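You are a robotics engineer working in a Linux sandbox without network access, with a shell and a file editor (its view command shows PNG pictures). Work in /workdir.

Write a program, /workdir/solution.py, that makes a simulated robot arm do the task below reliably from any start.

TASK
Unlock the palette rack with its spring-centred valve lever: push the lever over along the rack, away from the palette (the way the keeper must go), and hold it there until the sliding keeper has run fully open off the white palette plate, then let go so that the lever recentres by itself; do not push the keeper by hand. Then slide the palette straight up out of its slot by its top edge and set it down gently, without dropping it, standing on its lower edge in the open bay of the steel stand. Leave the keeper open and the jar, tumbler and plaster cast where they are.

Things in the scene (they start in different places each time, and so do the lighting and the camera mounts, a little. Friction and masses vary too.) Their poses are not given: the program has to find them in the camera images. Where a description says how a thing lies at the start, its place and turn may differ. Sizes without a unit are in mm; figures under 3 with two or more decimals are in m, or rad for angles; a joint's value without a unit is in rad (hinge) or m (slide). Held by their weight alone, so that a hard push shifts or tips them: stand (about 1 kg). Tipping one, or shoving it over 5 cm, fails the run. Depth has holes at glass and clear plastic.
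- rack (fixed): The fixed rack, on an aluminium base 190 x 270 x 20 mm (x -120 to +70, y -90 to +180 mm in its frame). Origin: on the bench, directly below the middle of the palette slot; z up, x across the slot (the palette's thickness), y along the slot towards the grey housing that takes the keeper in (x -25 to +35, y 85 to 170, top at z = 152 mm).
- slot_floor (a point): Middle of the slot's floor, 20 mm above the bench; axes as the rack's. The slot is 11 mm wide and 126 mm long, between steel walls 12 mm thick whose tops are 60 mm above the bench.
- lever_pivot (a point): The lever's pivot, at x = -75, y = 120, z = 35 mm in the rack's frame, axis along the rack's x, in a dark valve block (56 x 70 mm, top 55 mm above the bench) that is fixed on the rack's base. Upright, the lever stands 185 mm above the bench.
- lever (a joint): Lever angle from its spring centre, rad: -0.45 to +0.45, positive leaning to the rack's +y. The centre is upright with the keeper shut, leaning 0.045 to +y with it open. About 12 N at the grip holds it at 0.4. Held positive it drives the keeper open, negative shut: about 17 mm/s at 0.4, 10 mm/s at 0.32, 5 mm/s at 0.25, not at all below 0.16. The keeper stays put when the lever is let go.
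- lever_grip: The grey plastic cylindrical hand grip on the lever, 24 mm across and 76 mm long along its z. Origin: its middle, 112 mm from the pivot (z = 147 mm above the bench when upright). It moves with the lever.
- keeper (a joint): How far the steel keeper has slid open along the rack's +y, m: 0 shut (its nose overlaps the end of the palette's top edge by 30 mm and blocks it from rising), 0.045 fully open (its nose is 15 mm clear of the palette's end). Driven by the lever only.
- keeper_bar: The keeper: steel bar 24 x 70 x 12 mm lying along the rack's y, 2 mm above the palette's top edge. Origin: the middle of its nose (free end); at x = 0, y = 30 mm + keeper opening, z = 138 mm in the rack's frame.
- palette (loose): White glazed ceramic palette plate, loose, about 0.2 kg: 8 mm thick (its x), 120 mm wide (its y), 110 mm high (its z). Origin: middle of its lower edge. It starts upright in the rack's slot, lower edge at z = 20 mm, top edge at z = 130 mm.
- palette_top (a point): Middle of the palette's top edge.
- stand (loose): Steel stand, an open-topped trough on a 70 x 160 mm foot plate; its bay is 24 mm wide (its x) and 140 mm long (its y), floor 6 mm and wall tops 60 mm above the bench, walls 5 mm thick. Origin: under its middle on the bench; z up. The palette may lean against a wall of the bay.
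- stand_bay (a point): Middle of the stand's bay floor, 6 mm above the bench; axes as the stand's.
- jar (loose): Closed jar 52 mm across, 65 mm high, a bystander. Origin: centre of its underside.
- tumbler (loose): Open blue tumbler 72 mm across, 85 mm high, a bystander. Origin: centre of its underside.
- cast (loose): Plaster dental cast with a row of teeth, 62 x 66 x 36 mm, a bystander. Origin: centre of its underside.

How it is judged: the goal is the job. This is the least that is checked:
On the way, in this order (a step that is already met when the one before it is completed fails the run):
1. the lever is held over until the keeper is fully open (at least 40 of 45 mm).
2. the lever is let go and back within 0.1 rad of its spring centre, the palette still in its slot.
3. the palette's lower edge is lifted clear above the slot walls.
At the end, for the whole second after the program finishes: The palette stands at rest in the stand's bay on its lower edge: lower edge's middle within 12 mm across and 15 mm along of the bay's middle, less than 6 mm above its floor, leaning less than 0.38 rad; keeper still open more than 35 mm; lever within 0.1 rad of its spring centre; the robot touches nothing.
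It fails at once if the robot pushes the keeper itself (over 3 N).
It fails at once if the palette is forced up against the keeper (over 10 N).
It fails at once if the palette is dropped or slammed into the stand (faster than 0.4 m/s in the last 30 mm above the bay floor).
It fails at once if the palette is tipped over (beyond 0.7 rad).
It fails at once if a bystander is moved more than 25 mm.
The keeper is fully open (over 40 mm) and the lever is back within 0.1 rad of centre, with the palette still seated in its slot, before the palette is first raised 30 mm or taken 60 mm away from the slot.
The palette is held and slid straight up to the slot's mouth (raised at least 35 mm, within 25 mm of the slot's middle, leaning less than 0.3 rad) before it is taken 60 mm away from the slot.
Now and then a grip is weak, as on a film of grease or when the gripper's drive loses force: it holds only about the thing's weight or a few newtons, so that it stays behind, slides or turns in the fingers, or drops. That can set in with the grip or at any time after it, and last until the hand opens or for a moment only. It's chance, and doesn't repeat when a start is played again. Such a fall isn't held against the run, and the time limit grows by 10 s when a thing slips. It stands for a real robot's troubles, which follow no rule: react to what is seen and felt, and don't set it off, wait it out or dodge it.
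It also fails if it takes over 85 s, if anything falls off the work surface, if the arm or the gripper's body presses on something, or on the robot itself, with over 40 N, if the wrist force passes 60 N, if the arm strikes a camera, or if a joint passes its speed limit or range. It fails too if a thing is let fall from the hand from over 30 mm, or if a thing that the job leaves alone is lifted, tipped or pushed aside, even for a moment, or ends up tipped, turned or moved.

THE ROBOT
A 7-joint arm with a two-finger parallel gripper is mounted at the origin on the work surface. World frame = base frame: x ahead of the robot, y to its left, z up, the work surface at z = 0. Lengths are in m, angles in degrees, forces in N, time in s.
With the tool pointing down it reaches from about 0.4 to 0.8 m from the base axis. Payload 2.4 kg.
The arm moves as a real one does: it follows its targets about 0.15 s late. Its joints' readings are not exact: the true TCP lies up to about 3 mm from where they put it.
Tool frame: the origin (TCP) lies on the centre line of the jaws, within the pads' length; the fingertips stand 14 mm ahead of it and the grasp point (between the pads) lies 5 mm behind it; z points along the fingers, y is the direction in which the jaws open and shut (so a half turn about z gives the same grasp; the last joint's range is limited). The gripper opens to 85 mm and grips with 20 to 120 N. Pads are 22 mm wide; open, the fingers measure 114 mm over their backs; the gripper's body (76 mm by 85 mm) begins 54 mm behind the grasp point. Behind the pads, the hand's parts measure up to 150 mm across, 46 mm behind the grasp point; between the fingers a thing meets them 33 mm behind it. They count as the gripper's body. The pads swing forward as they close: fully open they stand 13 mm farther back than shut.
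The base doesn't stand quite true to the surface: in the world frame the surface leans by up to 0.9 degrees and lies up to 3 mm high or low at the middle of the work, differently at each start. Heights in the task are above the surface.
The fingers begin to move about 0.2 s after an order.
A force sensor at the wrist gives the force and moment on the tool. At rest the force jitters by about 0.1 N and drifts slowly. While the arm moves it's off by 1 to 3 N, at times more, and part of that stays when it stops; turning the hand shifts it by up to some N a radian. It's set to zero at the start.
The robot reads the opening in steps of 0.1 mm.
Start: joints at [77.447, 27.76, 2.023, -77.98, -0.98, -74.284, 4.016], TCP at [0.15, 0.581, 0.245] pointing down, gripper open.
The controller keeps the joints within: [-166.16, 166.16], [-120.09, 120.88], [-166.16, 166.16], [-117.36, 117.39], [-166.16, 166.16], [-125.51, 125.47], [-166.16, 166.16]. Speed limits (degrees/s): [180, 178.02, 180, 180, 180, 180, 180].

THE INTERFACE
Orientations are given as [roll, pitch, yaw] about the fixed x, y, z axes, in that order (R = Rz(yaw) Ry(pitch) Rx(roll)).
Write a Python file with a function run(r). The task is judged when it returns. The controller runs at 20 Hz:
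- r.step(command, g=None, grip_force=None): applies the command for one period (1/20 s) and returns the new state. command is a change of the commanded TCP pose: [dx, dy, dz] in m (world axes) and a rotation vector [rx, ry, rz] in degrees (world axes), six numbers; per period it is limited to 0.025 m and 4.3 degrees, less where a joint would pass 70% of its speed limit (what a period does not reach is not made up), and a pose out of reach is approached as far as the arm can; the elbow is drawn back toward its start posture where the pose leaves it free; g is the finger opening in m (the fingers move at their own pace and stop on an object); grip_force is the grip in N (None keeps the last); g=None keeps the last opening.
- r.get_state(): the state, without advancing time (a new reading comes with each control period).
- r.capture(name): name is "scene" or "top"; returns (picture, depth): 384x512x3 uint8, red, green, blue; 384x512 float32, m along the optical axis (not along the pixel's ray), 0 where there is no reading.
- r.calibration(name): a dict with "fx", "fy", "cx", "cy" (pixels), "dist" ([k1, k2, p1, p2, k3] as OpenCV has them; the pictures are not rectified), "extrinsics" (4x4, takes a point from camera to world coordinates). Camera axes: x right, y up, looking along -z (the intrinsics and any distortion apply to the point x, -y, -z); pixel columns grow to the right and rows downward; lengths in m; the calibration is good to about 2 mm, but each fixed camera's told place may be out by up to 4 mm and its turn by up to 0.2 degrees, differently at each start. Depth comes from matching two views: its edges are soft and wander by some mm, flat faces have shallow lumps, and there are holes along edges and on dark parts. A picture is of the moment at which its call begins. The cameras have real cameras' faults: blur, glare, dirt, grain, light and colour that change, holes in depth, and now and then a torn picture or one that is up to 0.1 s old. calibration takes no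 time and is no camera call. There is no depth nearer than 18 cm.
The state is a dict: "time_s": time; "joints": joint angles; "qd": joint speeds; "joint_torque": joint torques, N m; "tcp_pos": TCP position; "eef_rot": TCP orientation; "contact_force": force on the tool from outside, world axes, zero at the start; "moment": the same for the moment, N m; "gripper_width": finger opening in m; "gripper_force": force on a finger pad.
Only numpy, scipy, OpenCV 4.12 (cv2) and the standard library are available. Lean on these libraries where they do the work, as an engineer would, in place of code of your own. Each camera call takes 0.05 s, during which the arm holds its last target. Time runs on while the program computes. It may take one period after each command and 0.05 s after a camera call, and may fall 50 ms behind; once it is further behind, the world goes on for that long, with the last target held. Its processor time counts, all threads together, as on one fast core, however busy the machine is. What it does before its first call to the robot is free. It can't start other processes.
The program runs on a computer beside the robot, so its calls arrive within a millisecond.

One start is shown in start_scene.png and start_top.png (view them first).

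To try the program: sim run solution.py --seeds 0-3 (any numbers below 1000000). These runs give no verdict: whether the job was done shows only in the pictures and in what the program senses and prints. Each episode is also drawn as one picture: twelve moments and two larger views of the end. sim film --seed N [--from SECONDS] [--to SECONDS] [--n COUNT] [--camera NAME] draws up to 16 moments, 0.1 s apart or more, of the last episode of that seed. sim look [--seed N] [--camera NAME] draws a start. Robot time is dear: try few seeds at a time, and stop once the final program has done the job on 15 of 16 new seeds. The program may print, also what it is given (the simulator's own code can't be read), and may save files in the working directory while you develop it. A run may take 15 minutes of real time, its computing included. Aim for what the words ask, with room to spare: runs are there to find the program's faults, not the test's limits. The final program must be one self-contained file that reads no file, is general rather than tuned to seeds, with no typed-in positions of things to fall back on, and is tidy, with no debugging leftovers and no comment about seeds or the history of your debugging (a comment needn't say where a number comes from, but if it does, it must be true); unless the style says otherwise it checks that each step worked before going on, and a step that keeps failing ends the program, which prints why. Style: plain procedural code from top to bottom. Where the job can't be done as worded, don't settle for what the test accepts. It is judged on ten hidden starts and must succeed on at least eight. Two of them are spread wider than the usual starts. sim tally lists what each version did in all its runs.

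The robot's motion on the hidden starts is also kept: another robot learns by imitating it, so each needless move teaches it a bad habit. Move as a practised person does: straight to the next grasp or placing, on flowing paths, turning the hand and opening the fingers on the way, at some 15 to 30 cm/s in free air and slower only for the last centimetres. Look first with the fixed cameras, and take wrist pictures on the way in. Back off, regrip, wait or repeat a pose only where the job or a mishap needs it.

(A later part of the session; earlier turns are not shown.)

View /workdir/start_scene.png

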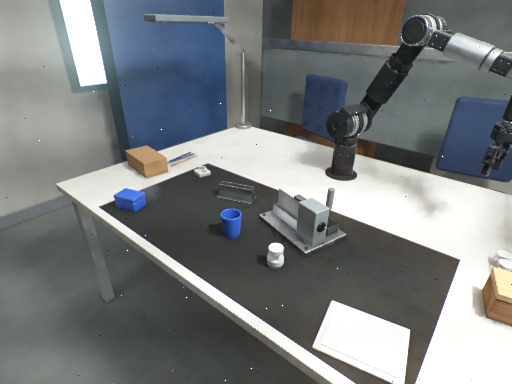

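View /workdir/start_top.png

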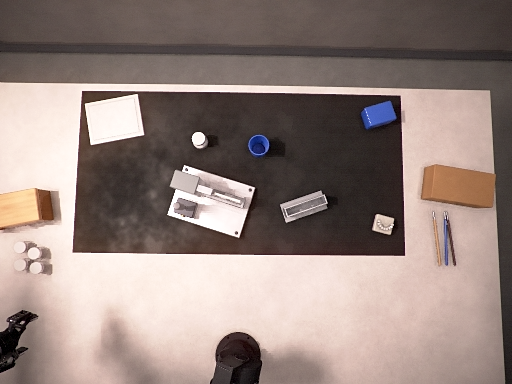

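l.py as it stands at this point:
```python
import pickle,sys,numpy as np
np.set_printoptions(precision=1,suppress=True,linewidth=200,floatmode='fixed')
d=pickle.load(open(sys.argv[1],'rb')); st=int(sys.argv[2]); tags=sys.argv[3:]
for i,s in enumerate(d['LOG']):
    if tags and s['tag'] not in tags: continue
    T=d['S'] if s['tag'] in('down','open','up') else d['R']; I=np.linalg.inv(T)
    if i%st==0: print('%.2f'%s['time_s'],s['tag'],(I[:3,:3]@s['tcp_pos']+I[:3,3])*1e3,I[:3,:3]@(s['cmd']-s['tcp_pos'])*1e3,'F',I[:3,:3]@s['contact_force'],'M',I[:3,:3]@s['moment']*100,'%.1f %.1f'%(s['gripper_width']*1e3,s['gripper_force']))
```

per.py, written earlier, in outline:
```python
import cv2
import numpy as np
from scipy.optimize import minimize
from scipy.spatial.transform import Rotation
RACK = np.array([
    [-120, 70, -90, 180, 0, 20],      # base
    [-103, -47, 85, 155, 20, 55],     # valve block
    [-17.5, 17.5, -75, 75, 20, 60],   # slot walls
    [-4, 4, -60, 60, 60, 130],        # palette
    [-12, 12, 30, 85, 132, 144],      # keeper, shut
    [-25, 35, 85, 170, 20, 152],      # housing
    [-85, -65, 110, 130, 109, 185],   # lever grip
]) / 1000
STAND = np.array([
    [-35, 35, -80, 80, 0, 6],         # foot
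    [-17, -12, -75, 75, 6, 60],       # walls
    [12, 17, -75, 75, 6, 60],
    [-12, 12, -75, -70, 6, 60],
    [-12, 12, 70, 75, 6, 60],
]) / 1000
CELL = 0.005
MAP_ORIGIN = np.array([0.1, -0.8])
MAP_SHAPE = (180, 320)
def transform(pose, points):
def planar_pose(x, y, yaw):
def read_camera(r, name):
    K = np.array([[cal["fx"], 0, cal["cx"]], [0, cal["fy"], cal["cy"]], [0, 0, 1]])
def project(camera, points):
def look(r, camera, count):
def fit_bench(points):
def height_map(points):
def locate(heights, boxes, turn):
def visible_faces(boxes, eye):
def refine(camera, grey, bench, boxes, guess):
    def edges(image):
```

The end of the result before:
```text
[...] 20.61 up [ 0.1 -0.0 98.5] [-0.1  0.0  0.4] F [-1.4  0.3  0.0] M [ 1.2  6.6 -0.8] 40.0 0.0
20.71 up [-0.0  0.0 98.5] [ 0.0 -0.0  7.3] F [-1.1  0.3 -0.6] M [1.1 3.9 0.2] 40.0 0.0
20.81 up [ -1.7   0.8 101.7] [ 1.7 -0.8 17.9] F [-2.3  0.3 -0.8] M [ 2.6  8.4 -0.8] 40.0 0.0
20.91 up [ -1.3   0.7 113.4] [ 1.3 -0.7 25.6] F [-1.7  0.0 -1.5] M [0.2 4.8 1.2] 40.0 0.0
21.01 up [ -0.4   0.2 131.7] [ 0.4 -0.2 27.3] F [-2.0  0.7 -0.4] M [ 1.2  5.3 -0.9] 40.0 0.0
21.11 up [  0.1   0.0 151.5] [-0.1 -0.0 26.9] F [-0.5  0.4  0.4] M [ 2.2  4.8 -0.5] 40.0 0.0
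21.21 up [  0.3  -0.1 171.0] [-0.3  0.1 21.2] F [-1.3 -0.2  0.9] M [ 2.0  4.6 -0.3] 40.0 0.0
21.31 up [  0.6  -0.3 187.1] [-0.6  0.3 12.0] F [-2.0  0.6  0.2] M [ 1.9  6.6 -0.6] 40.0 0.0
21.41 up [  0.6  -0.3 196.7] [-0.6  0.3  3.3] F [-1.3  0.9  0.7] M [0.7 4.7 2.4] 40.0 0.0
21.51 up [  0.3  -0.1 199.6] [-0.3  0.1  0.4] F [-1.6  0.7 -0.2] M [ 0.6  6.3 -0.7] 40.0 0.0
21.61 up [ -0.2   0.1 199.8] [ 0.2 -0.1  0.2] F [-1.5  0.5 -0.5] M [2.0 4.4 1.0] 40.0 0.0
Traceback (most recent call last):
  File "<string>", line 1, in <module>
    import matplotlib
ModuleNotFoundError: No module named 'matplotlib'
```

```bash
cd /workdir; python l.py data/e_548_-279.pkl 2 push hold more back close lift down open; cat > v2.py <<'E'
import pickle,glob
from per import *
import types
rows=[]
for f in sorted(glob.glob('data/e_*')):
    d=pickle.load(open(f,'rb')); r=types.SimpleNamespace(calibration=lambda n:d['cal'][n])
    for k,n in ((2,'top'),(3,'scene')):
        cam=read_camera(r,n); row=[];row2=[]
        for j in (0,1,4,5,7,8):
            p=d['PICS'][j]
            c=project(cam,transform(d['R'],[[0,.05,.13]]) if j<8 else p[1]['tcp_pos'][None]-[0,0,.04])[0].astype(int)
            sl=np.s_[c[1]-40:c[1]+40,c[0]-40:c[0]+40]
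            row.append(cv2.resize(p[k][0][sl][:,:,::-1],(320,320),interpolation=cv2.INTER_CUBIC))
        rows.append(np.hstack(row))
cv2.imwrite('a.png',np.vstack(rows))
E
python v2.py
```

View /workdir/a.png

```text
4.24 push [-75.9  80.3 178.9] [ 0.9  0.6 -6.9] F [ 1.2  0.9 -0.7] M [ 1.5 -2.5 -2.1] 0.0 0.0
4.34 push [-75.2  81.2 174.6] [ 0.2  5.1 -2.6] F [ 1.0  0.6 -0.2] M [-2.4 -1.2 -0.7] 0.0 0.0
4.44 push [-75.1  84.7 173.0] [ 0.1  7.5 -1.0] F [ 1.0  0.4 -0.1] M [-2.4 -1.6 -0.9] 0.0 0.0
4.54 push [-75.4  89.6 173.0] [ 0.4  8.6 -1.0] F [ 1.3 -0.0  0.3] M [-13.8  -1.5  -3.5] 0.0 0.4
4.64 push [-75.3  95.2 173.3] [ 0.3  8.9 -1.3] F [ 1.2 -1.3  0.1] M [-33.4   2.9  -1.1] 0.0 0.8
4.74 push [-75.2 101.1 173.4] [ 0.2  9.0 -1.4] F [ 1.1 -2.0 -0.0] M [-52.3   6.7  -0.9] 0.0 1.4
4.84 push [-75.1 107.0 173.3] [ 0.1  9.0 -1.3] F [ 0.8 -3.0 -0.8] M [-73.7  11.2  -0.7] 0.0 1.8
4.94 push [-75.1 113.0 173.0] [ 0.1  8.9 -1.0] F [ 0.6 -4.6 -3.3] M [-102.5   11.3   -0.9] 0.0 2.2
5.04 push [-75.1 118.8 172.9] [ 0.1  9.0 -0.9] F [ 0.6 -5.3 -3.6] M [-124.2    9.2   -1.0] 0.0 2.6
5.14 push [-75.0 124.4 172.9] [ 0.0  9.4 -0.9] F [ 1.2 -6.8 -3.6] M [-145.1    3.4   -2.7] 0.0 3.0
5.24 push [-75.0 129.9 173.0] [-0.0  9.8 -1.0] F [ 1.2 -7.2 -4.4] M [-165.9    2.6   -0.7] 0.0 3.4
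5.34 push [-75.0 135.4 173.1] [-0.0 10.2 -1.1] F [ 0.7 -8.9 -4.1] M [-189.0    1.4   -2.6] 0.0 3.7
5.44 push [-75.0 140.9 173.3] [-0.0  8.1 -1.3] F [ 1.2 -9.0 -1.3] M [-184.7   -0.3   -3.4] 0.0 4.2
5.54 hold [-75.0 145.0 173.4] [-0.0  4.0 -1.4] F [ 1.5 -9.9 -3.4] M [-210.2    2.0   -1.8] 0.0 4.2
5.64 hold [-74.8 146.8 173.5] [-0.2  2.2 -1.5] F [  0.4 -10.0  -3.7] M [-212.5   15.1   -1.3] 0.0 4.2
5.74 hold [-74.7 147.4 173.4] [-0.3  1.6 -1.4] F [  0.1 -10.1  -3.6] M [-214.1   15.7    0.0] 0.0 4.2
5.84 hold [-74.7 147.5 173.3] [-0.3  1.5 -1.3] F [  0.2 -10.3  -3.4] M [-211.8   16.5   -1.4] 0.0 4.2
5.94 hold [-74.7 147.5 173.3] [-0.3  1.5 -1.3] F [  0.0 -10.1  -3.4] M [-211.7   14.7   -0.3] 0.0 4.2
6.04 hold [-74.7 147.5 173.3] [-0.3  1.5 -1.3] F [  0.1 -10.1  -3.5] M [-211.4   15.6   -1.6] 0.0 4.2
6.14 hold [-74.7 147.5 173.3] [-0.3  1.5 -1.3] F [  0.0 -10.0  -3.5] M [-209.8   15.7   -0.3] 0.0 4.1
6.24 hold [-74.7 147.6 173.3] [-0.3  1.4 -1.3] F [  0.1 -10.0  -3.5] M [-209.4   16.0    0.9] 0.0 4.1
6.34 hold [-74.7 147.6 173.3] [-0.3  1.4 -1.3] F [-0.0 -9.8 -3.5] M [-208.3   14.6   -0.7] 0.0 4.1
6.44 hold [-74.7 147.6 173.3] [-0.3  1.4 -1.3] F [ 0.1 -9.9 -3.6] M [-209.1   13.9   -0.1] 0.0 4.1
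6.64 hold [-74.7 147.6 173.3] [-0.3  1.4 -1.3] F [ 0.1 -9.8 -3.4] M [-205.7   14.7   -1.5] 0.0 4.0
6.74 hold [-74.7 147.6 173.3] [-0.3  1.4 -1.3] F [ 0.1 -9.8 -3.2] M [-204.0   15.2   -1.5] 0.0 4.0
6.84 hold [-74.7 147.7 173.3] [-0.3  1.3 -1.3] F [ 0.0 -9.6 -3.4] M [-203.9   14.3    0.7] 0.0 4.0
6.94 hold [-74.7 147.7 173.3] [-0.3  1.3 -1.3] F [ 0.3 -9.6 -3.5] M [-203.1   15.8   -1.6] 0.0 4.0
7.04 hold [-74.7 147.7 173.3] [-0.3  1.3 -1.3] F [ 0.2 -9.6 -3.5] M [-203.4   14.9   -1.4] 0.0 4.0
7.14 hold [-74.7 147.7 173.3] [-0.3  1.3 -1.3] F [ 0.2 -9.7 -3.4] M [-203.2   14.3    0.6] 0.0 4.0
7.24 hold [-74.7 147.7 173.3] [-0.3  1.3 -1.3] F [ 0.2 -9.6 -3.5] M [-204.0   16.8   -0.3] 0.0 4.0
7.34 hold [-74.7 147.7 173.3] [-0.3  1.3 -1.3] F [ 0.2 -9.5 -3.5] M [-203.0   15.1   -0.8] 0.0 4.0
7.44 hold [-74.7 147.7 173.3] [-0.3  1.3 -1.3] F [ 0.1 -9.7 -3.4] M [-202.0   15.3   -0.7] 0.0 4.0
7.54 hold [-74.7 147.7 173.3] [-0.3  1.3 -1.3] F [ 0.2 -9.7 -3.5] M [-203.7   13.9   -2.3] 0.0 4.0
7.74 hold [-74.7 147.7 173.3] [-0.3  1.3 -1.3] F [ 0.3 -9.7 -3.3] M [-204.0   15.3   -1.4] 0.0 4.0
7.84 hold [-74.7 147.7 173.3] [-0.3  1.3 -1.3] F [ 0.2 -9.6 -3.4] M [-202.2   14.7   -0.7] 0.0 4.0
7.94 hold [-74.7 147.7 173.3] [-0.3  1.3 -1.3] F [ 0.3 -9.7 -3.4] M [-204.3   14.4   -0.9] 0.0 4.0
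8.04 hold [-74.7 147.7 173.3] [-0.3  1.3 -1.3] F [ 0.2 -9.8 -3.4] M [-201.4   13.4   -1.7] 0.0 4.0
8.14 hold [-74.7 147.7 173.3] [-0.3  1.3 -1.3] F [ 0.3 -9.7 -3.4] M [-203.5   14.9   -1.3] 0.0 4.0
8.24 hold [-74.7 147.7 173.3] [-0.3  1.3 -1.3] F [ 0.2 -9.7 -3.4] M [-202.7   15.0   -2.3] 0.0 4.0
8.34 hold [-74.7 147.7 173.3] [-0.3  1.3 -1.3] F [ 0.4 -9.8 -3.4] M [-204.1   16.2   -1.2] 0.0 4.0
8.44 hold [-74.7 147.7 173.3] [-0.3  1.3 -1.3] F [ 0.2 -9.6 -3.4] M [-202.9   13.7   -0.9] 0.0 4.0
8.54 hold [-74.7 147.7 173.3] [-0.3  1.3 -1.3] F [ 0.3 -9.7 -3.5] M [-202.9   14.9   -1.8] 0.0 4.0
8.64 hold [-74.7 147.7 173.3] [-0.3  1.3 -1.3] F [ 0.2 -9.7 -3.4] M [-203.7   12.7   -1.0] 0.0 4.0
8.84 hold [-74.7 147.7 173.3] [-0.3  1.3 -1.3] F [ 0.3 -9.7 -3.4] M [-204.0   14.5   -2.8] 0.0 4.0
8.94 hold [-74.7 147.7 173.3] [-0.3  1.3 -1.3] F [ 0.2 -9.7 -3.3] M [-200.2   14.5   -0.3] 0.0 4.0
9.04 hold [-74.7 147.7 173.3] [-0.3  1.3 -1.3] F [ 0.2 -9.7 -3.5] M [-203.2   15.8   -0.7] 0.0 4.0
9.14 hold [-74.7 147.7 173.3] [-0.3  1.3 -1.3] F [ 0.4 -9.7 -3.4] M [-205.1   13.7    0.4] 0.0 4.0
9.24 hold [-74.7 147.7 173.3] [-0.3  1.3 -1.3] F [ 0.2 -9.6 -3.5] M [-205.0   15.1   -1.2] 0.0 4.0
9.34 hold [-74.7 147.7 173.3] [-0.3  1.3 -1.3] F [ 0.2 -9.7 -3.5] M [-203.7   15.0   -0.1] 0.0 4.0
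9.44 hold [-74.7 147.7 173.3] [-0.3  1.3 -1.3] F [ 0.2 -9.7 -3.5] M [-205.1   14.9    0.2] 0.0 4.0
9.54 hold [-74.7 147.7 173.3] [-0.3  1.3 -1.3] F [ 0.3 -9.7 -3.5] M [-203.3   14.3   -0.8] 0.0 4.0
9.64 hold [-74.7 147.7 173.3] [-0.3  1.3 -1.3] F [ 0.3 -9.8 -3.5] M [-204.4   14.7   -1.7] 0.0 4.0
9.74 hold [-74.7 147.7 173.3] [-0.3  1.3 -1.3] F [ 0.3 -9.7 -3.3] M [-203.7   14.8   -1.6] 0.0 4.0
9.94 more [-74.7 147.8 173.3] [-0.3  2.6 -1.3] F [ 0.3 -9.8 -3.3] M [-204.4   13.5    0.4] 0.0 4.0
10.04 more [-74.8 148.4 173.3] [-0.2  3.4 -1.3] F [  0.8 -10.2  -3.5] M [-208.6    6.8   -0.5] 0.0 4.0
10.14 more [-74.9 149.2 173.3] [-0.1  4.0 -1.3] F [  1.2 -10.2  -3.0] M [-207.4   -0.6   -3.3] 0.0 4.1
10.24 more [-74.9 150.2 173.4] [-0.1  4.4 -1.4] F [  1.4 -10.4  -3.1] M [-211.1   -4.1   -2.8] 0.0 4.1
10.34 more [-75.0 151.5 173.4] [-0.0  4.5 -1.4] F [  1.4 -10.6  -3.3] M [-215.6   -2.6   -1.8] 0.0 4.2
10.44 more [-75.0 152.8 173.5] [-0.0  4.6 -1.5] F [  1.4 -10.8  -3.0] M [-221.0   -2.5   -1.7] 0.0 4.3
10.54 more [-75.0 154.1 173.5] [-0.0  4.7 -1.5] F [  1.4 -11.0  -3.5] M [-227.1   -3.5   -3.0] 0.0 4.3
10.64 more [-75.0 155.4 173.5] [-0.0  4.8 -1.5] F [  1.2 -11.0  -3.4] M [-227.1   -1.9   -1.2] 0.0 4.4
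10.74 more [-75.0 156.0 173.6] [-0.0  5.6 -1.6] F [  1.4 -14.7  -4.5] M [-298.9   -0.5   -3.6] 0.0 5.7
10.84 back [-75.0 156.3 173.8] [ 0.0  5.2 -1.8] F [  1.4 -17.6  -5.3] M [-355.3   -2.9   -5.3] 0.0 6.8
10.94 back [-75.0 156.4 173.9] [ 0.0 -1.6 -1.9] F [  1.7 -17.3  -4.5] M [-355.0   -3.7   -5.7] 0.0 7.0
11.04 back [-75.1 154.7 174.0] [  0.1 -11.4  -2.0] F [ 1.4 -6.9  3.3] M [-150.1  -12.1   -3.7] 0.0 4.4
11.14 back [-74.4 147.5 175.0] [ -0.6 -15.9  -3.0] F [-0.1 -2.8 10.5] M [-64.5  22.9  -1.0] 0.0 4.1
11.24 back [-74.0 136.5 175.1] [ -1.0 -16.6  -3.1] F [ 0.8 -2.7  8.2] M [-68.2   8.9  -0.4] 0.0 3.3
11.34 back [-74.1 125.3 174.7] [ -0.9 -17.1  -2.7] F [ 1.2 -1.6  5.9] M [-56.2   1.4  -2.5] 0.0 2.4
11.44 back [-74.2 114.2 174.2] [ -0.8 -17.7  -2.2] F [ 0.8 -2.0  3.0] M [-40.1  -2.1  -0.1] 0.0 1.5
11.54 back [-74.3 103.1 173.5] [ -0.7 -18.3  -1.5] F [0.6 0.0 1.1] M [-13.5  -2.1  -1.7] 0.0 0.5
11.64 back [-74.5  91.5 172.8] [ -0.5 -18.4  -0.8] F [ 0.9  0.5 -0.0] M [-1.0 -0.6 -1.0] 0.0 0.0
11.74 back [-74.5  79.3 172.7] [ -0.5 -15.9  -0.7] F [1.4 0.4 0.1] M [ 0.5 -2.5 -3.4] 0.0 0.0
11.84 back [-74.5  68.4 172.6] [-0.5 -8.4 -0.6] F [0.9 0.0 0.7] M [-2.1 -1.2 -2.1] 0.0 0.0
13.54 close [  0.3   0.3 115.8] [-0.3 -0.3 -0.8] F [1.3 1.0 0.3] M [-1.1 -0.5 -2.0] 40.0 0.0
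13.64 close [  0.2   0.3 115.6] [-0.2 -0.3 -0.6] F [1.3 0.9 0.1] M [ 1.3 -2.7 -3.3] 40.0 0.0
13.74 close [  0.2   0.4 115.5] [-0.2 -0.4 -0.5] F [1.4 0.9 0.1] M [ 0.2 -1.3 -3.7] 26.6 0.0
13.84 close [  0.2   0.3 115.7] [-0.2 -0.3 -0.7] F [ 1.3  0.9 -0.2] M [ 0.3 -1.6 -1.4] 11.7 0.0
13.94 close [  0.3   0.3 115.8] [-0.3 -0.3 -0.8] F [1.2 1.5 0.7] M [ 3.4 -2.3 -1.5] 7.0 60.9
14.04 close [  0.3   0.3 115.8] [-0.3 -0.3 -0.8] F [ 1.5  0.7 -0.6] M [-4.8 -6.4 -2.0] 7.0 60.9
14.14 close [  0.2   0.3 115.8] [-0.2 -0.3 -0.8] F [ 1.3  0.8 -0.8] M [-3.6 -6.7 -1.7] 7.0 60.9
14.24 close [  0.2   0.4 115.8] [-0.2 -0.4 -0.8] F [ 1.4  1.0 -0.8] M [-2.3 -2.7 -0.4] 7.0 60.9
14.34 close [  0.2   0.4 115.8] [-0.2 -0.4 -0.8] F [ 1.3  1.1 -1.0] M [ 0.2 -3.7 -1.6] 7.0 60.9
14.44 close [  0.2   0.4 115.9] [-0.2 -0.4 -0.9] F [ 1.2  1.0 -1.4] M [-1.4 -1.2 -1.7] 7.0 60.9
14.54 close [  0.2   0.4 115.9] [-0.2 -0.4 -0.9] F [ 1.3  1.0 -1.3] M [-1.1 -1.4 -1.3] 7.0 60.9
14.64 close [  0.2   0.4 115.9] [-0.2 -0.4 -0.9] F [ 1.2  1.1 -1.6] M [-0.1 -3.4 -0.5] 7.0 60.9
14.74 lift [  0.2   0.4 115.9] [-0.2 -0.4 -0.0] F [ 1.2  0.9 -1.9] M [-0.7 -3.1 -1.0] 7.0 60.9
14.84 lift [  0.3   0.3 116.3] [-0.3 -0.3  5.8] F [ 1.7  0.8 -2.5] M [-1.1 -5.2 -2.9] 7.0 60.7
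14.94 lift [ -0.8   1.2 119.6] [ 0.8 -1.2 10.4] F [ 0.5  1.0 -3.2] M [3.3 2.4 0.4] 7.0 60.7
15.04 lift [ -0.4   0.8 127.1] [ 0.4 -0.8 10.6] F [ 1.1  0.7 -2.6] M [ 3.5 -1.0 -1.1] 7.0 60.7
15.14 lift [  0.2   0.3 135.7] [-0.2 -0.3  9.9] F [ 1.1  0.4 -2.1] M [ 0.6 -1.7 -0.0] 7.0 60.7
15.24 lift [  0.3   0.3 143.6] [-0.3 -0.3  9.7] F [ 1.3  0.9 -2.8] M [ 0.6 -0.5 -1.7] 7.0 60.7
15.34 lift [  0.2   0.3 151.3] [-0.2 -0.3  9.8] F [ 1.1  0.5 -2.9] M [ 2.4 -1.6 -2.3] 7.0 60.7
15.44 lift [  0.2   0.3 159.0] [-0.2 -0.3  9.9] F [ 1.2  0.6 -2.0] M [ 2.4 -0.7 -1.7] 7.0 60.7
15.54 lift [  0.3   0.3 166.8] [-0.3 -0.3  9.8] F [ 0.9  1.0 -2.5] M [ 2.7 -1.3 -1.8] 7.0 60.7
15.64 lift [  0.3   0.2 174.4] [-0.3 -0.2  5.6] F [ 0.7  0.8 -2.5] M [ 2.1 -0.0 -0.4] 7.0 60.7
15.74 lift [  0.6   0.0 179.5] [-0.6 -0.0  0.5] F [ 1.1  1.3 -2.2] M [ 1.1 -0.9 -1.4] 7.0 60.7
15.84 lift [  0.4   0.2 180.7] [-0.4 -0.2 -0.7] F [ 0.9  0.9 -2.5] M [ 1.6 -0.2 -2.1] 7.0 60.7
19.94 down [  0.5   0.5 181.9] [-0.5 -0.5 -4.9] F [ 0.2  0.2 -2.3] M [ 0.0 -1.0 -1.6] 6.7 65.4
20.04 down [  0.7   0.6 179.9] [-0.7 -0.6 -8.9] F [ 0.0  0.5 -1.9] M [ 1.8 -1.3  0.5] 6.7 65.4
20.14 down [  0.4   0.5 174.6] [-0.4 -0.5 -9.6] F [ 0.2  0.7 -2.0] M [ 1.7 -0.3 -0.3] 6.7 65.4
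20.24 down [  0.1   0.4 168.2] [-0.1 -0.4 -9.2] F [ 0.3  0.7 -2.4] M [ 1.9 -0.9  0.1] 6.7 65.4
20.34 down [  0.0   0.3 162.1] [-0.0 -0.3 -9.1] F [ 0.5  0.5 -2.5] M [ 1.1 -0.8 -1.3] 6.7 65.4
20.44 down [  0.1   0.4 156.2] [-0.1 -0.4 -9.2] F [ 0.9  0.8 -2.8] M [ 1.4 -0.8 -1.8] 6.7 65.4
20.54 down [  0.1   0.4 150.3] [-0.1 -0.4 -9.3] F [ 0.8  0.6 -1.8] M [ 3.6 -0.3 -0.5] 6.7 65.4
20.64 down [  0.1   0.4 144.3] [-0.1 -0.4 -9.3] F [ 0.1  0.3 -2.2] M [ 1.6 -1.6  0.6] 6.7 65.4
20.74 down [  0.1   0.4 138.3] [-0.1 -0.4 -9.3] F [ 0.1  0.2 -2.2] M [ 2.4 -1.9 -2.1] 6.7 65.4
20.84 down [  0.1   0.4 132.3] [-0.1 -0.4 -9.3] F [ 0.5  0.2 -2.3] M [ 1.8 -2.1 -1.1] 6.7 65.4
20.94 down [  0.1   0.4 126.3] [-0.1 -0.4 -9.3] F [ 0.3  0.5 -2.5] M [ 1.7 -0.9  1.8] 6.7 65.4
21.04 down [  0.1   0.4 120.3] [-0.1 -0.4 -7.3] F [ 0.3  0.3 -2.2] M [ 1.9 -2.6 -1.9] 6.7 65.4
21.14 down [ -0.1   0.3 115.4] [ 0.1 -0.3 -4.4] F [ 0.3  0.3 -3.1] M [ 1.5  0.1 -0.0] 6.7 65.4
21.24 down [  0.0   0.3 112.8] [-0.0 -0.3 -3.8] F [ 0.6  0.3 -2.5] M [ 1.3 -1.2 -0.3] 6.7 65.4
21.34 down [  0.2   0.4 111.0] [-0.2 -0.4 -4.0] F [ 0.4  0.6 -2.3] M [ 1.3 -1.8 -1.2] 6.7 65.4
21.44 down [  0.2   0.4 109.0] [-0.2 -0.4 -4.0] F [ 0.4  0.3 -2.2] M [ 2.2 -0.8 -0.9] 6.7 65.4
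21.54 down [  0.3   0.4 107.1] [-0.3 -0.4 -4.1] F [0.0 1.6 3.6] M [-8.1  9.4 -2.8] 6.7 66.3
21.64 open [  0.6   0.8 106.6] [-0.6 -0.8 -3.6] F [-0.9  2.0  9.3] M [-31.8  42.1  -9.7] 6.7 67.1
21.74 open [  0.8   0.9 106.5] [-0.8 -0.9 -3.5] F [-1.4  1.7 10.1] M [-41.8  48.0 -10.7] 6.7 67.2
21.84 open [  0.6   0.7 105.0] [-0.6 -0.7 -2.0] F [0.4 0.6 0.2] M [0.6 0.2 0.2] 20.0 0.0
21.94 open [  0.2   0.3 103.9] [-0.2 -0.3 -0.9] F [0.3 0.4 0.1] M [ 0.2 -0.4 -1.3] 34.9 0.0
22.04 open [  0.1   0.1 103.8] [-0.1 -0.1 -0.8] F [ 0.4  0.5 -0.0] M [-0.9 -0.3  0.4] 40.0 0.0
22.14 open [  0.1   0.2 103.8] [-0.1 -0.2 -0.8] F [ 0.4  0.5 -0.1] M [-1.8  1.1  0.1] 40.0 0.0
22.24 open [ -0.0   0.2 103.8] [ 0.0 -0.2 -0.8] F [0.4 0.4 0.1] M [ 0.2 -0.1 -1.1] 40.0 0.0
```

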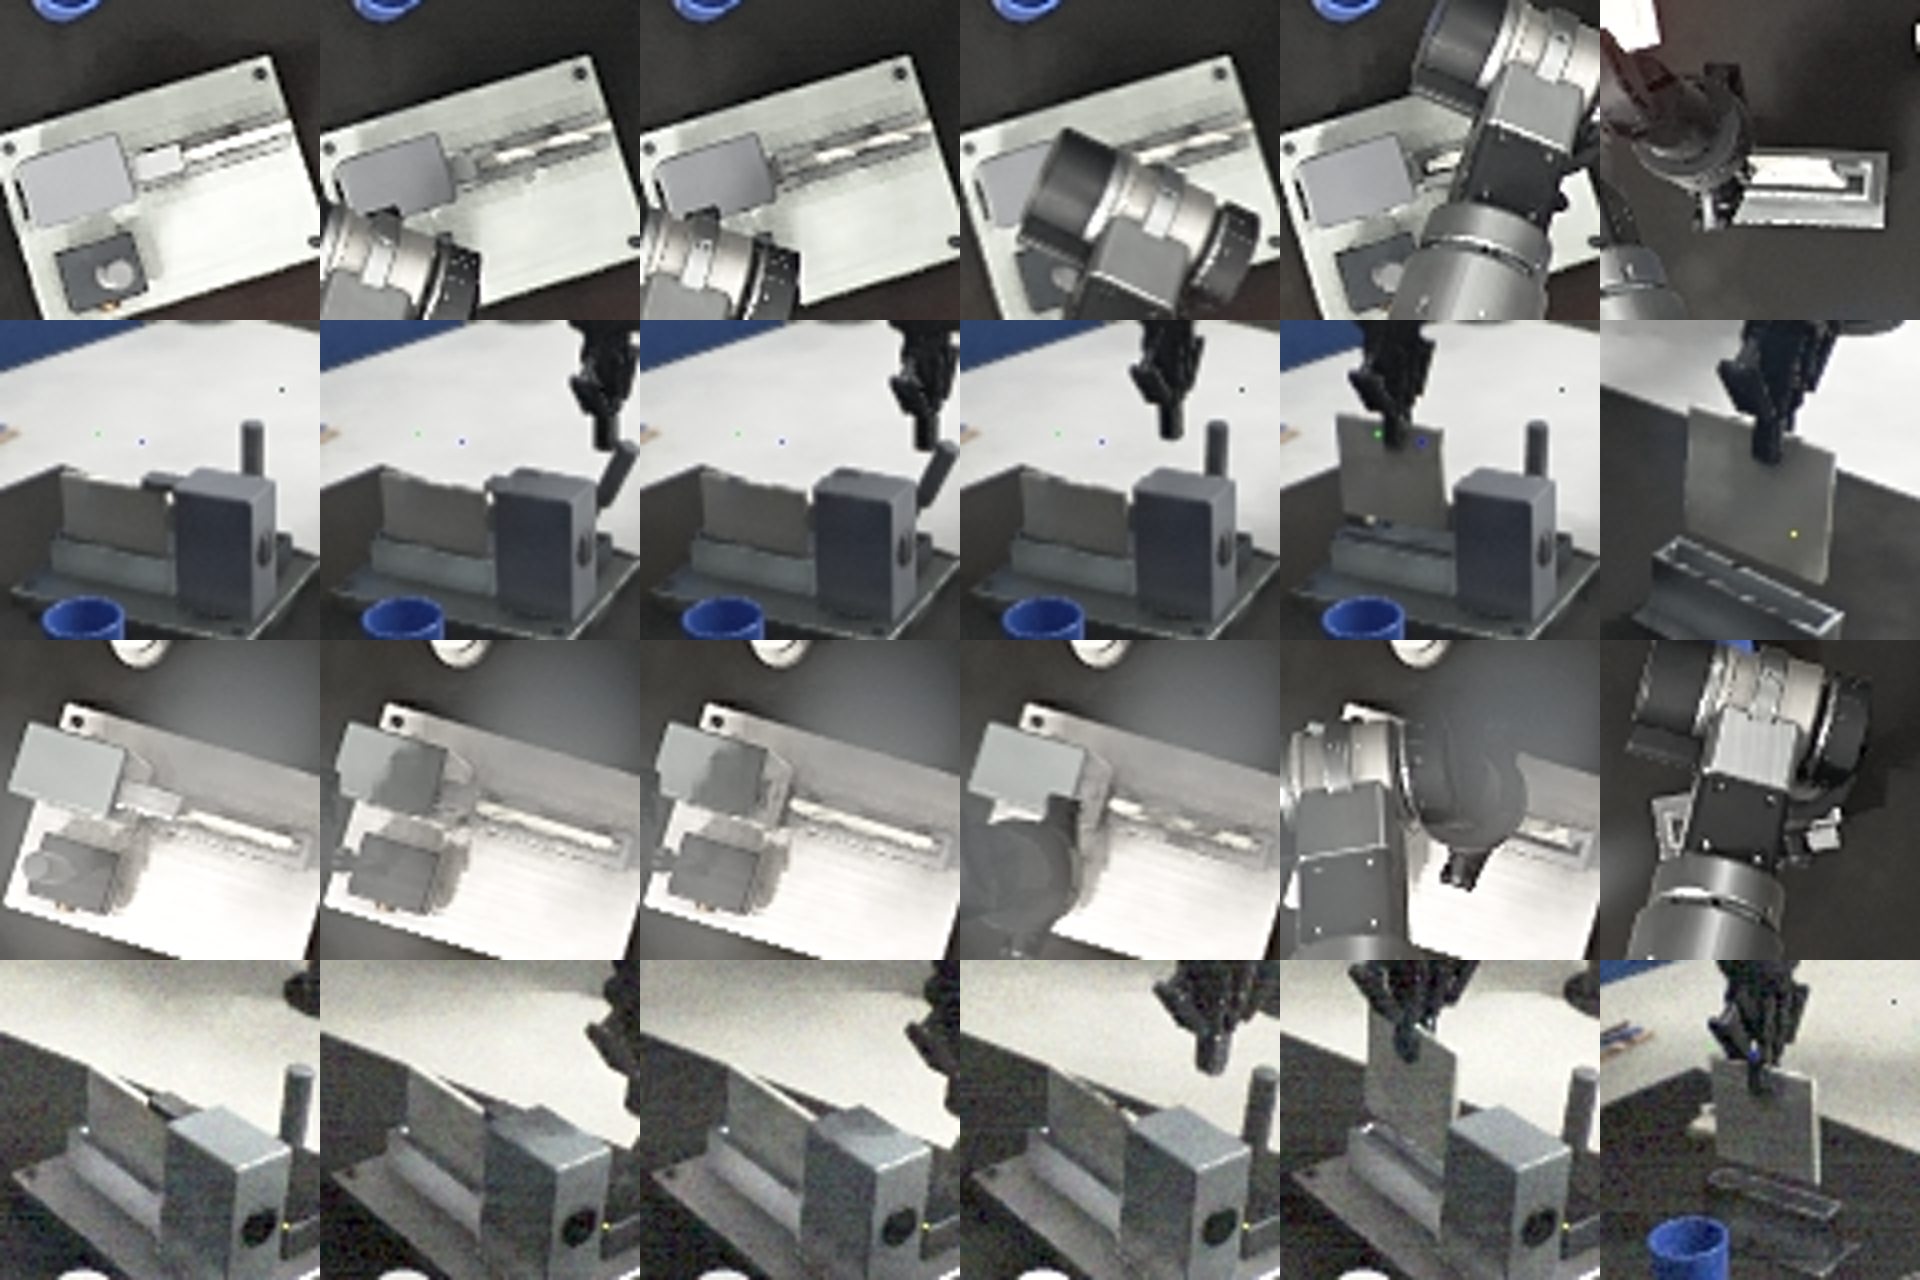

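```bash
cd /workdir; python l.py data/e_548_-279.pkl 1 carry | cut -c1-150; python - <<'E'
import pickle,numpy as np
np.set_printoptions(precision=2,suppress=True,linewidth=200)
for f in('data/e_548_-279.pkl','data/e_562_62.pkl'):
    d=pickle.load(open(f,'rb'))
    print(np.array([s['gripper_force'] for s in d['LOG'] if s['tag']=='hold']))
    J=np.array([s['joints'] for s in d['LOG']]); print(J.min(0),J.max(0),d['dz'])
E
```

```text
16.04 carry [  0.2   0.3 180.7] [-0.2 -0.3  1.1] F [ 0.9  1.0 -2.7] M [ 1.2 -2.6 -2.3] 7.0 60.7
16.09 carry [  0.1   0.5 180.8] [-0.1 -0.5  2.8] F [ 0.7  0.8 -3.0] M [ 0.3 -0.5 -0.6] 7.0 60.7
16.14 carry [ -0.1   0.6 181.5] [ 0.1 -0.6  6.2] F [ 0.7  0.8 -3.1] M [ 3.7 -1.0 -0.1] 7.0 60.7
16.19 carry [ -0.2   0.7 183.2] [ 0.2 -0.7 10.6] F [ 0.8  0.9 -3.2] M [ 1.5  0.2 -0.5] 7.0 60.7
16.24 carry [ -0.3   0.7 186.2] [ 0.3 -0.7 15.3] F [ 1.9  1.6 -3.5] M [  4.7 -11.2  -1.2] 7.0 60.4
16.29 carry [ -0.2   0.7 190.9] [ 0.2 -0.7 20.0] F [ 1.3  1.1 -3.1] M [ 2.4 -1.7 -1.4] 7.0 60.4
16.34 carry [ -0.2   0.6 197.4] [ 0.2 -0.6 24.7] F [ 0.8  0.7 -2.6] M [-0.5 -1.0 -1.9] 7.5 23.5
16.39 carry [ -0.1   0.6 205.6] [ 0.1 -0.6 28.7] F [ 2.0  2.0 -5.1] M [50.3 -7.7 -1.3] 6.7 62.8
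16.44 carry [  0.0   0.5 215.3] [-0.0 -0.5 31.4] F [ 1.3  0.9 -2.9] M [-2.4 -6.0 -1.2] 6.7 65.3
16.49 carry [  0.1   0.4 226.4] [-0.1 -0.4 32.7] F [ 0.6  0.9 -3.1] M [ 2.9  0.3 -2.8] 6.7 65.3
16.54 carry [  0.3   0.3 238.3] [-0.0  0.3 33.2] F [ 0.5  0.6 -2.9] M [-0.2  0.4 -0.9] 6.7 65.4
16.59 carry [  0.5   0.2 250.5] [ 0.7  2.2 32.1] F [ 0.8  1.2 -2.5] M [ 0.6 -0.7 -1.9] 6.7 65.4
16.64 carry [  0.7   0.5 262.7] [ 1.8  5.0 29.2] F [ 1.2  0.0 -1.8] M [-2.4  1.2 -2.3] 6.7 65.4
16.69 carry [  1.2   1.3 274.4] [ 3.3  8.3 25.4] F [ 1.7  0.1 -1.7] M [ 0.5 -1.2 -0.4] 6.7 65.4
16.74 carry [  1.9   2.8 284.9] [ 5.1 12.0 21.3] F [ 1.1  1.0 -1.5] M [-3.6  0.8 -2.8] 6.7 65.4
16.79 carry [  3.0   5.5 294.0] [ 6.9 15.5 17.5] F [ 0.6  0.2 -1.8] M [-4.8  3.4 -1.7] 6.7 65.4
16.84 carry [  4.9   9.6 301.6] [ 8.7 19.1 13.9] F [ 1.4  0.2 -2.3] M [-5.3  2.4 -0.1] 6.7 65.4
16.89 carry [  7.3  14.9 307.9] [10.6 22.8 10.5] F [ 1.1 -0.2 -1.7] M [-4.4  2.1 -0.4] 6.7 65.4
16.94 carry [ 10.4  21.5 312.9] [12.5 26.8  6.9] F [ 1.0 -0.1 -0.9] M [-6.1  1.8 -3.2] 6.7 65.4
16.99 carry [ 14.3  29.4 316.8] [14.0 30.2  3.2] F [ 0.0  0.4 -1.7] M [-1.2  5.5 -0.2] 6.7 65.4
17.04 carry [ 19.2  38.3 320.1] [14.4 32.5 -0.1] F [ 0.8  0.1 -1.7] M [-3.9  1.6 -2.0] 6.7 65.4
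17.09 carry [ 24.4  48.3 322.0] [14.5 33.6 -2.0] F [ 0.9  0.3 -2.1] M [-3.3 -0.5 -2.6] 6.7 65.4
17.14 carry [ 29.4  59.4 322.8] [14.7 33.7 -2.8] F [ 0.9  0.8 -2.3] M [ 1.4  0.6 -0.3] 6.7 65.4
17.19 carry [ 34.3  70.8 323.0] [15.1 33.5 -3.0] F [ 1.0  1.5 -3.5] M [ 0.6  2.4 -3.4] 6.7 65.4
17.24 carry [ 39.5  82.2 323.1] [15.2 33.3 -3.1] F [ 0.8  0.1 -3.2] M [ 2.3  0.8 -0.4] 6.7 65.4
17.29 carry [ 44.9  93.3 323.1] [15.2 33.3 -3.1] F [ 1.1 -0.0 -2.6] M [ 0.5  0.9 -1.0] 6.7 65.4
17.34 carry [ 50.2 104.5 323.2] [15.2 33.3 -3.2] F [ 0.6 -0.2 -3.9] M [ 1.5 -1.3  0.0] 6.7 65.4
17.39 carry [ 55.6 115.7 323.2] [15.1 33.3 -3.2] F [ 0.5 -0.2 -3.3] M [ 4.3 -0.7 -3.9] 6.7 65.4
17.44 carry [ 60.9 126.9 323.2] [15.1 33.3 -3.2] F [ 0.7  0.5 -2.2] M [ 2.6 -1.0 -0.7] 6.7 65.4
17.49 carry [ 66.3 138.1 323.2] [15.0 33.3 -3.2] F [ 1.1  0.1 -2.5] M [ 2.4  0.6 -3.4] 6.7 65.4
17.54 carry [ 71.6 149.3 323.3] [15.0 33.3 -3.3] F [ 1.3  1.4 -2.3] M [ 2.2 -0.8 -0.7] 6.7 65.4
17.59 carry [ 77.0 160.5 323.3] [15.0 33.3 -3.3] F [ 0.8  1.1 -2.5] M [1.7 0.6 0.2] 6.7 65.4
17.64 carry [ 82.3 171.6 323.3] [14.9 33.3 -3.3] F [ 0.1  0.7 -2.6] M [ 1.7 -1.2  0.2] 6.7 65.4
17.69 carry [ 87.5 182.8 323.2] [15.0 33.3 -3.2] F [ 1.4  1.1 -2.4] M [ 1.4 -0.9 -1.1] 6.7 65.4
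17.74 carry [ 92.5 194.1 323.1] [15.3 33.2 -3.1] F [ 0.7  1.9 -2.6] M [ 1.4  1.5 -1.5] 6.7 65.4
17.79 carry [ 97.7 205.3 323.2] [15.4 33.1 -3.2] F [ 0.8  0.3 -2.6] M [1.3 0.5 1.1] 6.7 65.4
17.84 carry [103.1 216.5 323.4] [15.3 33.1 -3.4] F [ 1.2  0.8 -2.1] M [ 1.6  0.3 -1.4] 6.7 65.4
17.89 carry [108.5 227.7 323.6] [15.3 33.2 -3.6] F [ 1.6  1.0 -1.7] M [ 1.1 -0.6  0.3] 6.7 65.4
17.94 carry [113.8 238.8 323.7] [15.3 33.2 -3.7] F [ 1.7  0.6 -2.6] M [ 1.7  0.1 -0.2] 6.7 65.4
17.99 carry [119.1 250.0 323.7] [15.2 33.2 -3.7] F [ 0.8  0.4 -2.2] M [ 1.9 -1.2  0.1] 6.7 65.4
18.04 carry [124.5 261.1 323.7] [15.2 33.2 -3.7] F [ 1.1  0.9 -2.6] M [ 2.1 -0.2 -0.2] 6.7 65.4
18.09 carry [129.8 272.3 323.6] [15.2 33.3 -3.6] F [ 1.5 -0.3 -2.3] M [-0.1 -1.0  0.7] 6.7 65.4
18.14 carry [135.1 283.4 323.7] [15.2 33.3 -3.7] F [ 1.0  0.4 -2.3] M [ 1.1 -0.6 -3.4] 6.7 65.4
18.19 carry [140.5 294.6 323.7] [15.2 33.3 -3.7] F [ 1.3  0.4 -1.5] M [ 2.7 -1.5 -0.4] 6.7 65.4
18.24 carry [145.8 305.8 323.7] [15.1 33.3 -3.7] F [ 1.4  0.7 -1.5] M [ 0.6 -0.5  0.2] 6.7 65.4
18.29 carry [151.1 316.9 323.7] [15.1 33.3 -3.7] F [ 0.9  0.4 -2.7] M [ 1.0  0.3 -1.5] 6.7 65.4
18.34 carry [156.5 328.1 323.7] [15.1 33.4 -3.7] F [ 1.3  0.6 -2.0] M [-0.3  0.8  0.6] 6.7 65.4
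18.39 carry [161.8 339.3 323.7] [15.1 33.4 -3.7] F [ 1.5 -0.0 -2.4] M [ 2.3 -0.8  0.2] 6.7 65.4
18.44 carry [167.1 350.4 323.7] [15.0 33.4 -3.7] F [ 0.6  0.6 -1.7] M [1.5 1.2 0.1] 6.7 65.4
18.49 carry [172.4 361.6 323.7] [15.0 33.4 -3.7] F [-0.1  0.9 -1.7] M [ 1.5 -0.1  2.6] 6.7 65.4
18.54 carry [177.8 372.7 323.8] [15.0 33.4 -3.8] F [-0.3  0.2 -1.6] M [ 1.6  0.0 -0.4] 6.7 65.4
18.59 carry [183.1 383.9 323.8] [14.9 33.4 -4.0] F [ 0.4  0.9 -2.6] M [ 0.8 -1.1 -0.5] 6.7 65.4
18.64 carry [188.5 395.1 323.8] [14.6 32.9 -5.4] F [ 0.5 -0.1 -1.7] M [ 1.9 -0.5 -0.8] 6.7 65.4
18.69 carry [193.9 406.2 323.5] [13.6 30.9 -8.1] F [ 0.6 -0.2 -1.5] M [ 1.6  0.6 -2.8] 6.7 65.4
18.74 carry [199.1 417.0 322.7] [ 11.9  27.7 -11.2] F [ 0.1  0.3 -1.4] M [ 3.2 -2.5 -0.2] 6.7 65.4
18.79 carry [204.0 427.1 320.7] [ 10.0  23.9 -14.5] F [ 0.6  1.4 -1.2] M [ 6.5 -4.4 -2.0] 6.7 65.4
18.84 carry [208.0 436.0 317.6] [  8.5  20.1 -17.8] F [ 0.9  1.3 -1.4] M [ 7.0 -5.6 -2.7] 6.7 65.4
18.89 carry [211.1 443.6 313.1] [  7.3  16.7 -21.2] F [-0.0  0.7 -0.8] M [ 5.0  0.8 -0.2] 6.7 65.4
18.94 carry [214.3 449.9 307.3] [  5.6  13.4 -24.7] F [ 0.1  0.4 -2.3] M [ 6.4  4.9 -1.0] 6.7 65.4
18.99 carry [217.3 455.3 300.6] [  3.5   9.8 -29.1] F [ 0.5  0.9 -1.7] M [ 4.4 -2.8 -1.0] 6.7 65.4
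19.04 carry [219.6 460.1 292.2] [  1.5   5.6 -33.1] F [ 0.4  0.8 -1.6] M [ 6.6 -3.4 -0.7] 6.7 65.4
19.09 carry [221.0 463.4 282.2] [  0.0   2.3 -35.4] F [ 0.8  0.9 -2.0] M [ 9.4 -2.8 -0.7] 6.7 65.4
19.14 carry [221.8 465.0 271.1] [ -0.7   0.7 -36.7] F [ 0.3  0.0 -2.4] M [ 7.1 -3.6  1.0] 6.7 65.4
19.19 carry [222.1 465.6 259.3] [ -1.0   0.1 -37.3] F [ 0.1  0.1 -2.4] M [ 4.3 -3.0 -0.6] 6.7 65.4
19.24 carry [222.1 465.8 247.2] [ -1.1  -0.1 -36.3] F [ 1.3  0.1 -2.2] M [ 2.3 -0.6 -1.0] 6.7 65.4
19.29 carry [222.1 465.8 235.2] [ -1.0  -0.1 -33.7] F [ 1.0  0.2 -3.3] M [ 0.4  0.9 -0.9] 6.7 65.4
19.34 carry [221.9 465.8 223.7] [ -0.9  -0.0 -29.9] F [ 0.4  0.4 -3.1] M [-0.4 -2.5 -0.2] 6.7 65.4
19.39 carry [221.7 465.7 213.2] [ -0.7   0.0 -25.4] F [ 0.7 -0.9 -3.2] M [ 0.5 -1.5 -1.1] 6.7 65.4
19.44 carry [221.5 465.7 204.1] [ -0.5   0.1 -20.5] F [ 0.7 -0.2 -2.9] M [ 1.3 -2.1 -0.7] 6.7 65.4
19.49 carry [221.4 465.6 196.6] [ -0.4   0.1 -14.8] F [ 0.4  0.2 -2.9] M [ 0.7 -2.5 -0.2] 6.7 65.4
19.54 carry [221.3 465.7 190.9] [ -0.3   0.0 -10.9] F [ 0.2 -0.3 -3.4] M [2.1 0.3 0.0] 6.7 65.4
19.59 carry [221.3 465.7 186.9] [-0.3  0.0 -6.9] F [ 0.3  0.1 -3.0] M [ 0.9 -1.2 -0.1] 6.7 65.4
19.64 carry [221.4 465.7 184.4] [-0.4  0.0 -4.4] F [-0.0  0.2 -2.6] M [ 2.5 -0.7  1.9] 6.7 65.4
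19.69 carry [221.5 465.7 183.1] [-0.5  0.0 -3.1] F [ 0.1  0.2 -2.4] M [ 1.5 -1.3 -1.0] 6.7 65.4
19.74 carry [221.6 465.8 182.5] [-0.6 -0.1 -2.5] F [ 0.2  0.2 -2.4] M [ 0.9 -0.6 -0.2] 6.7 65.4
19.79 carry [221.7 465.9 182.3] [-0.7 -0.1 -2.3] F [ 0.4  0.1 -2.5] M [1.1 0.4 0.6] 6.7 65.4
[4.15 4.18 4.19 4.22 4.2  4.21 4.2  4.19 4.18 4.17 4.17 4.16 4.15 4.14 4.13 4.12 4.11 4.1  4.09 4.08 4.05 4.04 4.03 4.03 4.02 4.01 4.   3.99 3.98 3.97 3.96 3.97 3.97 3.97 3.97 3.97 3.97 3.97 3.97
 3.97 3.96 3.96 3.96 3.97 3.97 3.97 3.97 3.97 3.96 3.96 3.96 3.96 3.96 3.96 3.96 3.96 3.96 3.96 3.96 3.96 3.96 3.96 3.96 3.97 3.97 3.97 3.96 3.96 3.96 3.96 3.96 3.96 3.96 3.96 3.96 3.96 3.96 3.96
 3.96 3.96]
[ -24.62    0.6   -34.23 -113.     -5.06  -89.5  -137.13] [ 77.45  44.01   9.54 -56.25  12.15 -58.46   4.02] -0.0049086274116740556
[3.91 3.94 3.97 4.   4.01 4.43 4.27 4.26 4.27 4.26 4.19 4.14 4.1  4.07 4.07 4.07 4.05 4.04 4.03 4.02 3.99 3.98 3.98 3.97 3.96 3.95 3.94 3.93 3.92 3.91 3.91 3.9  3.89 3.88 3.87 3.86 3.85 3.85 3.84
 3.83 3.81 3.8  3.79 3.79 3.79 3.79 3.79 3.78 3.78 3.78 3.78 3.78 3.78 3.78 3.78 3.78 3.78 3.79 3.79 3.79 3.79 3.78 3.78 3.79 3.79 3.79 3.79 3.79 3.79 3.79 3.79 3.79 3.79 3.79 3.79 3.79 3.79 3.79
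 3.79 3.79]
[ -17.72   16.16  -11.96  -95.92   -1.13  -84.93 -114.48] [ 77.45  39.73   3.06 -65.93   5.63 -55.92   4.02] -0.0019394472764977437
```

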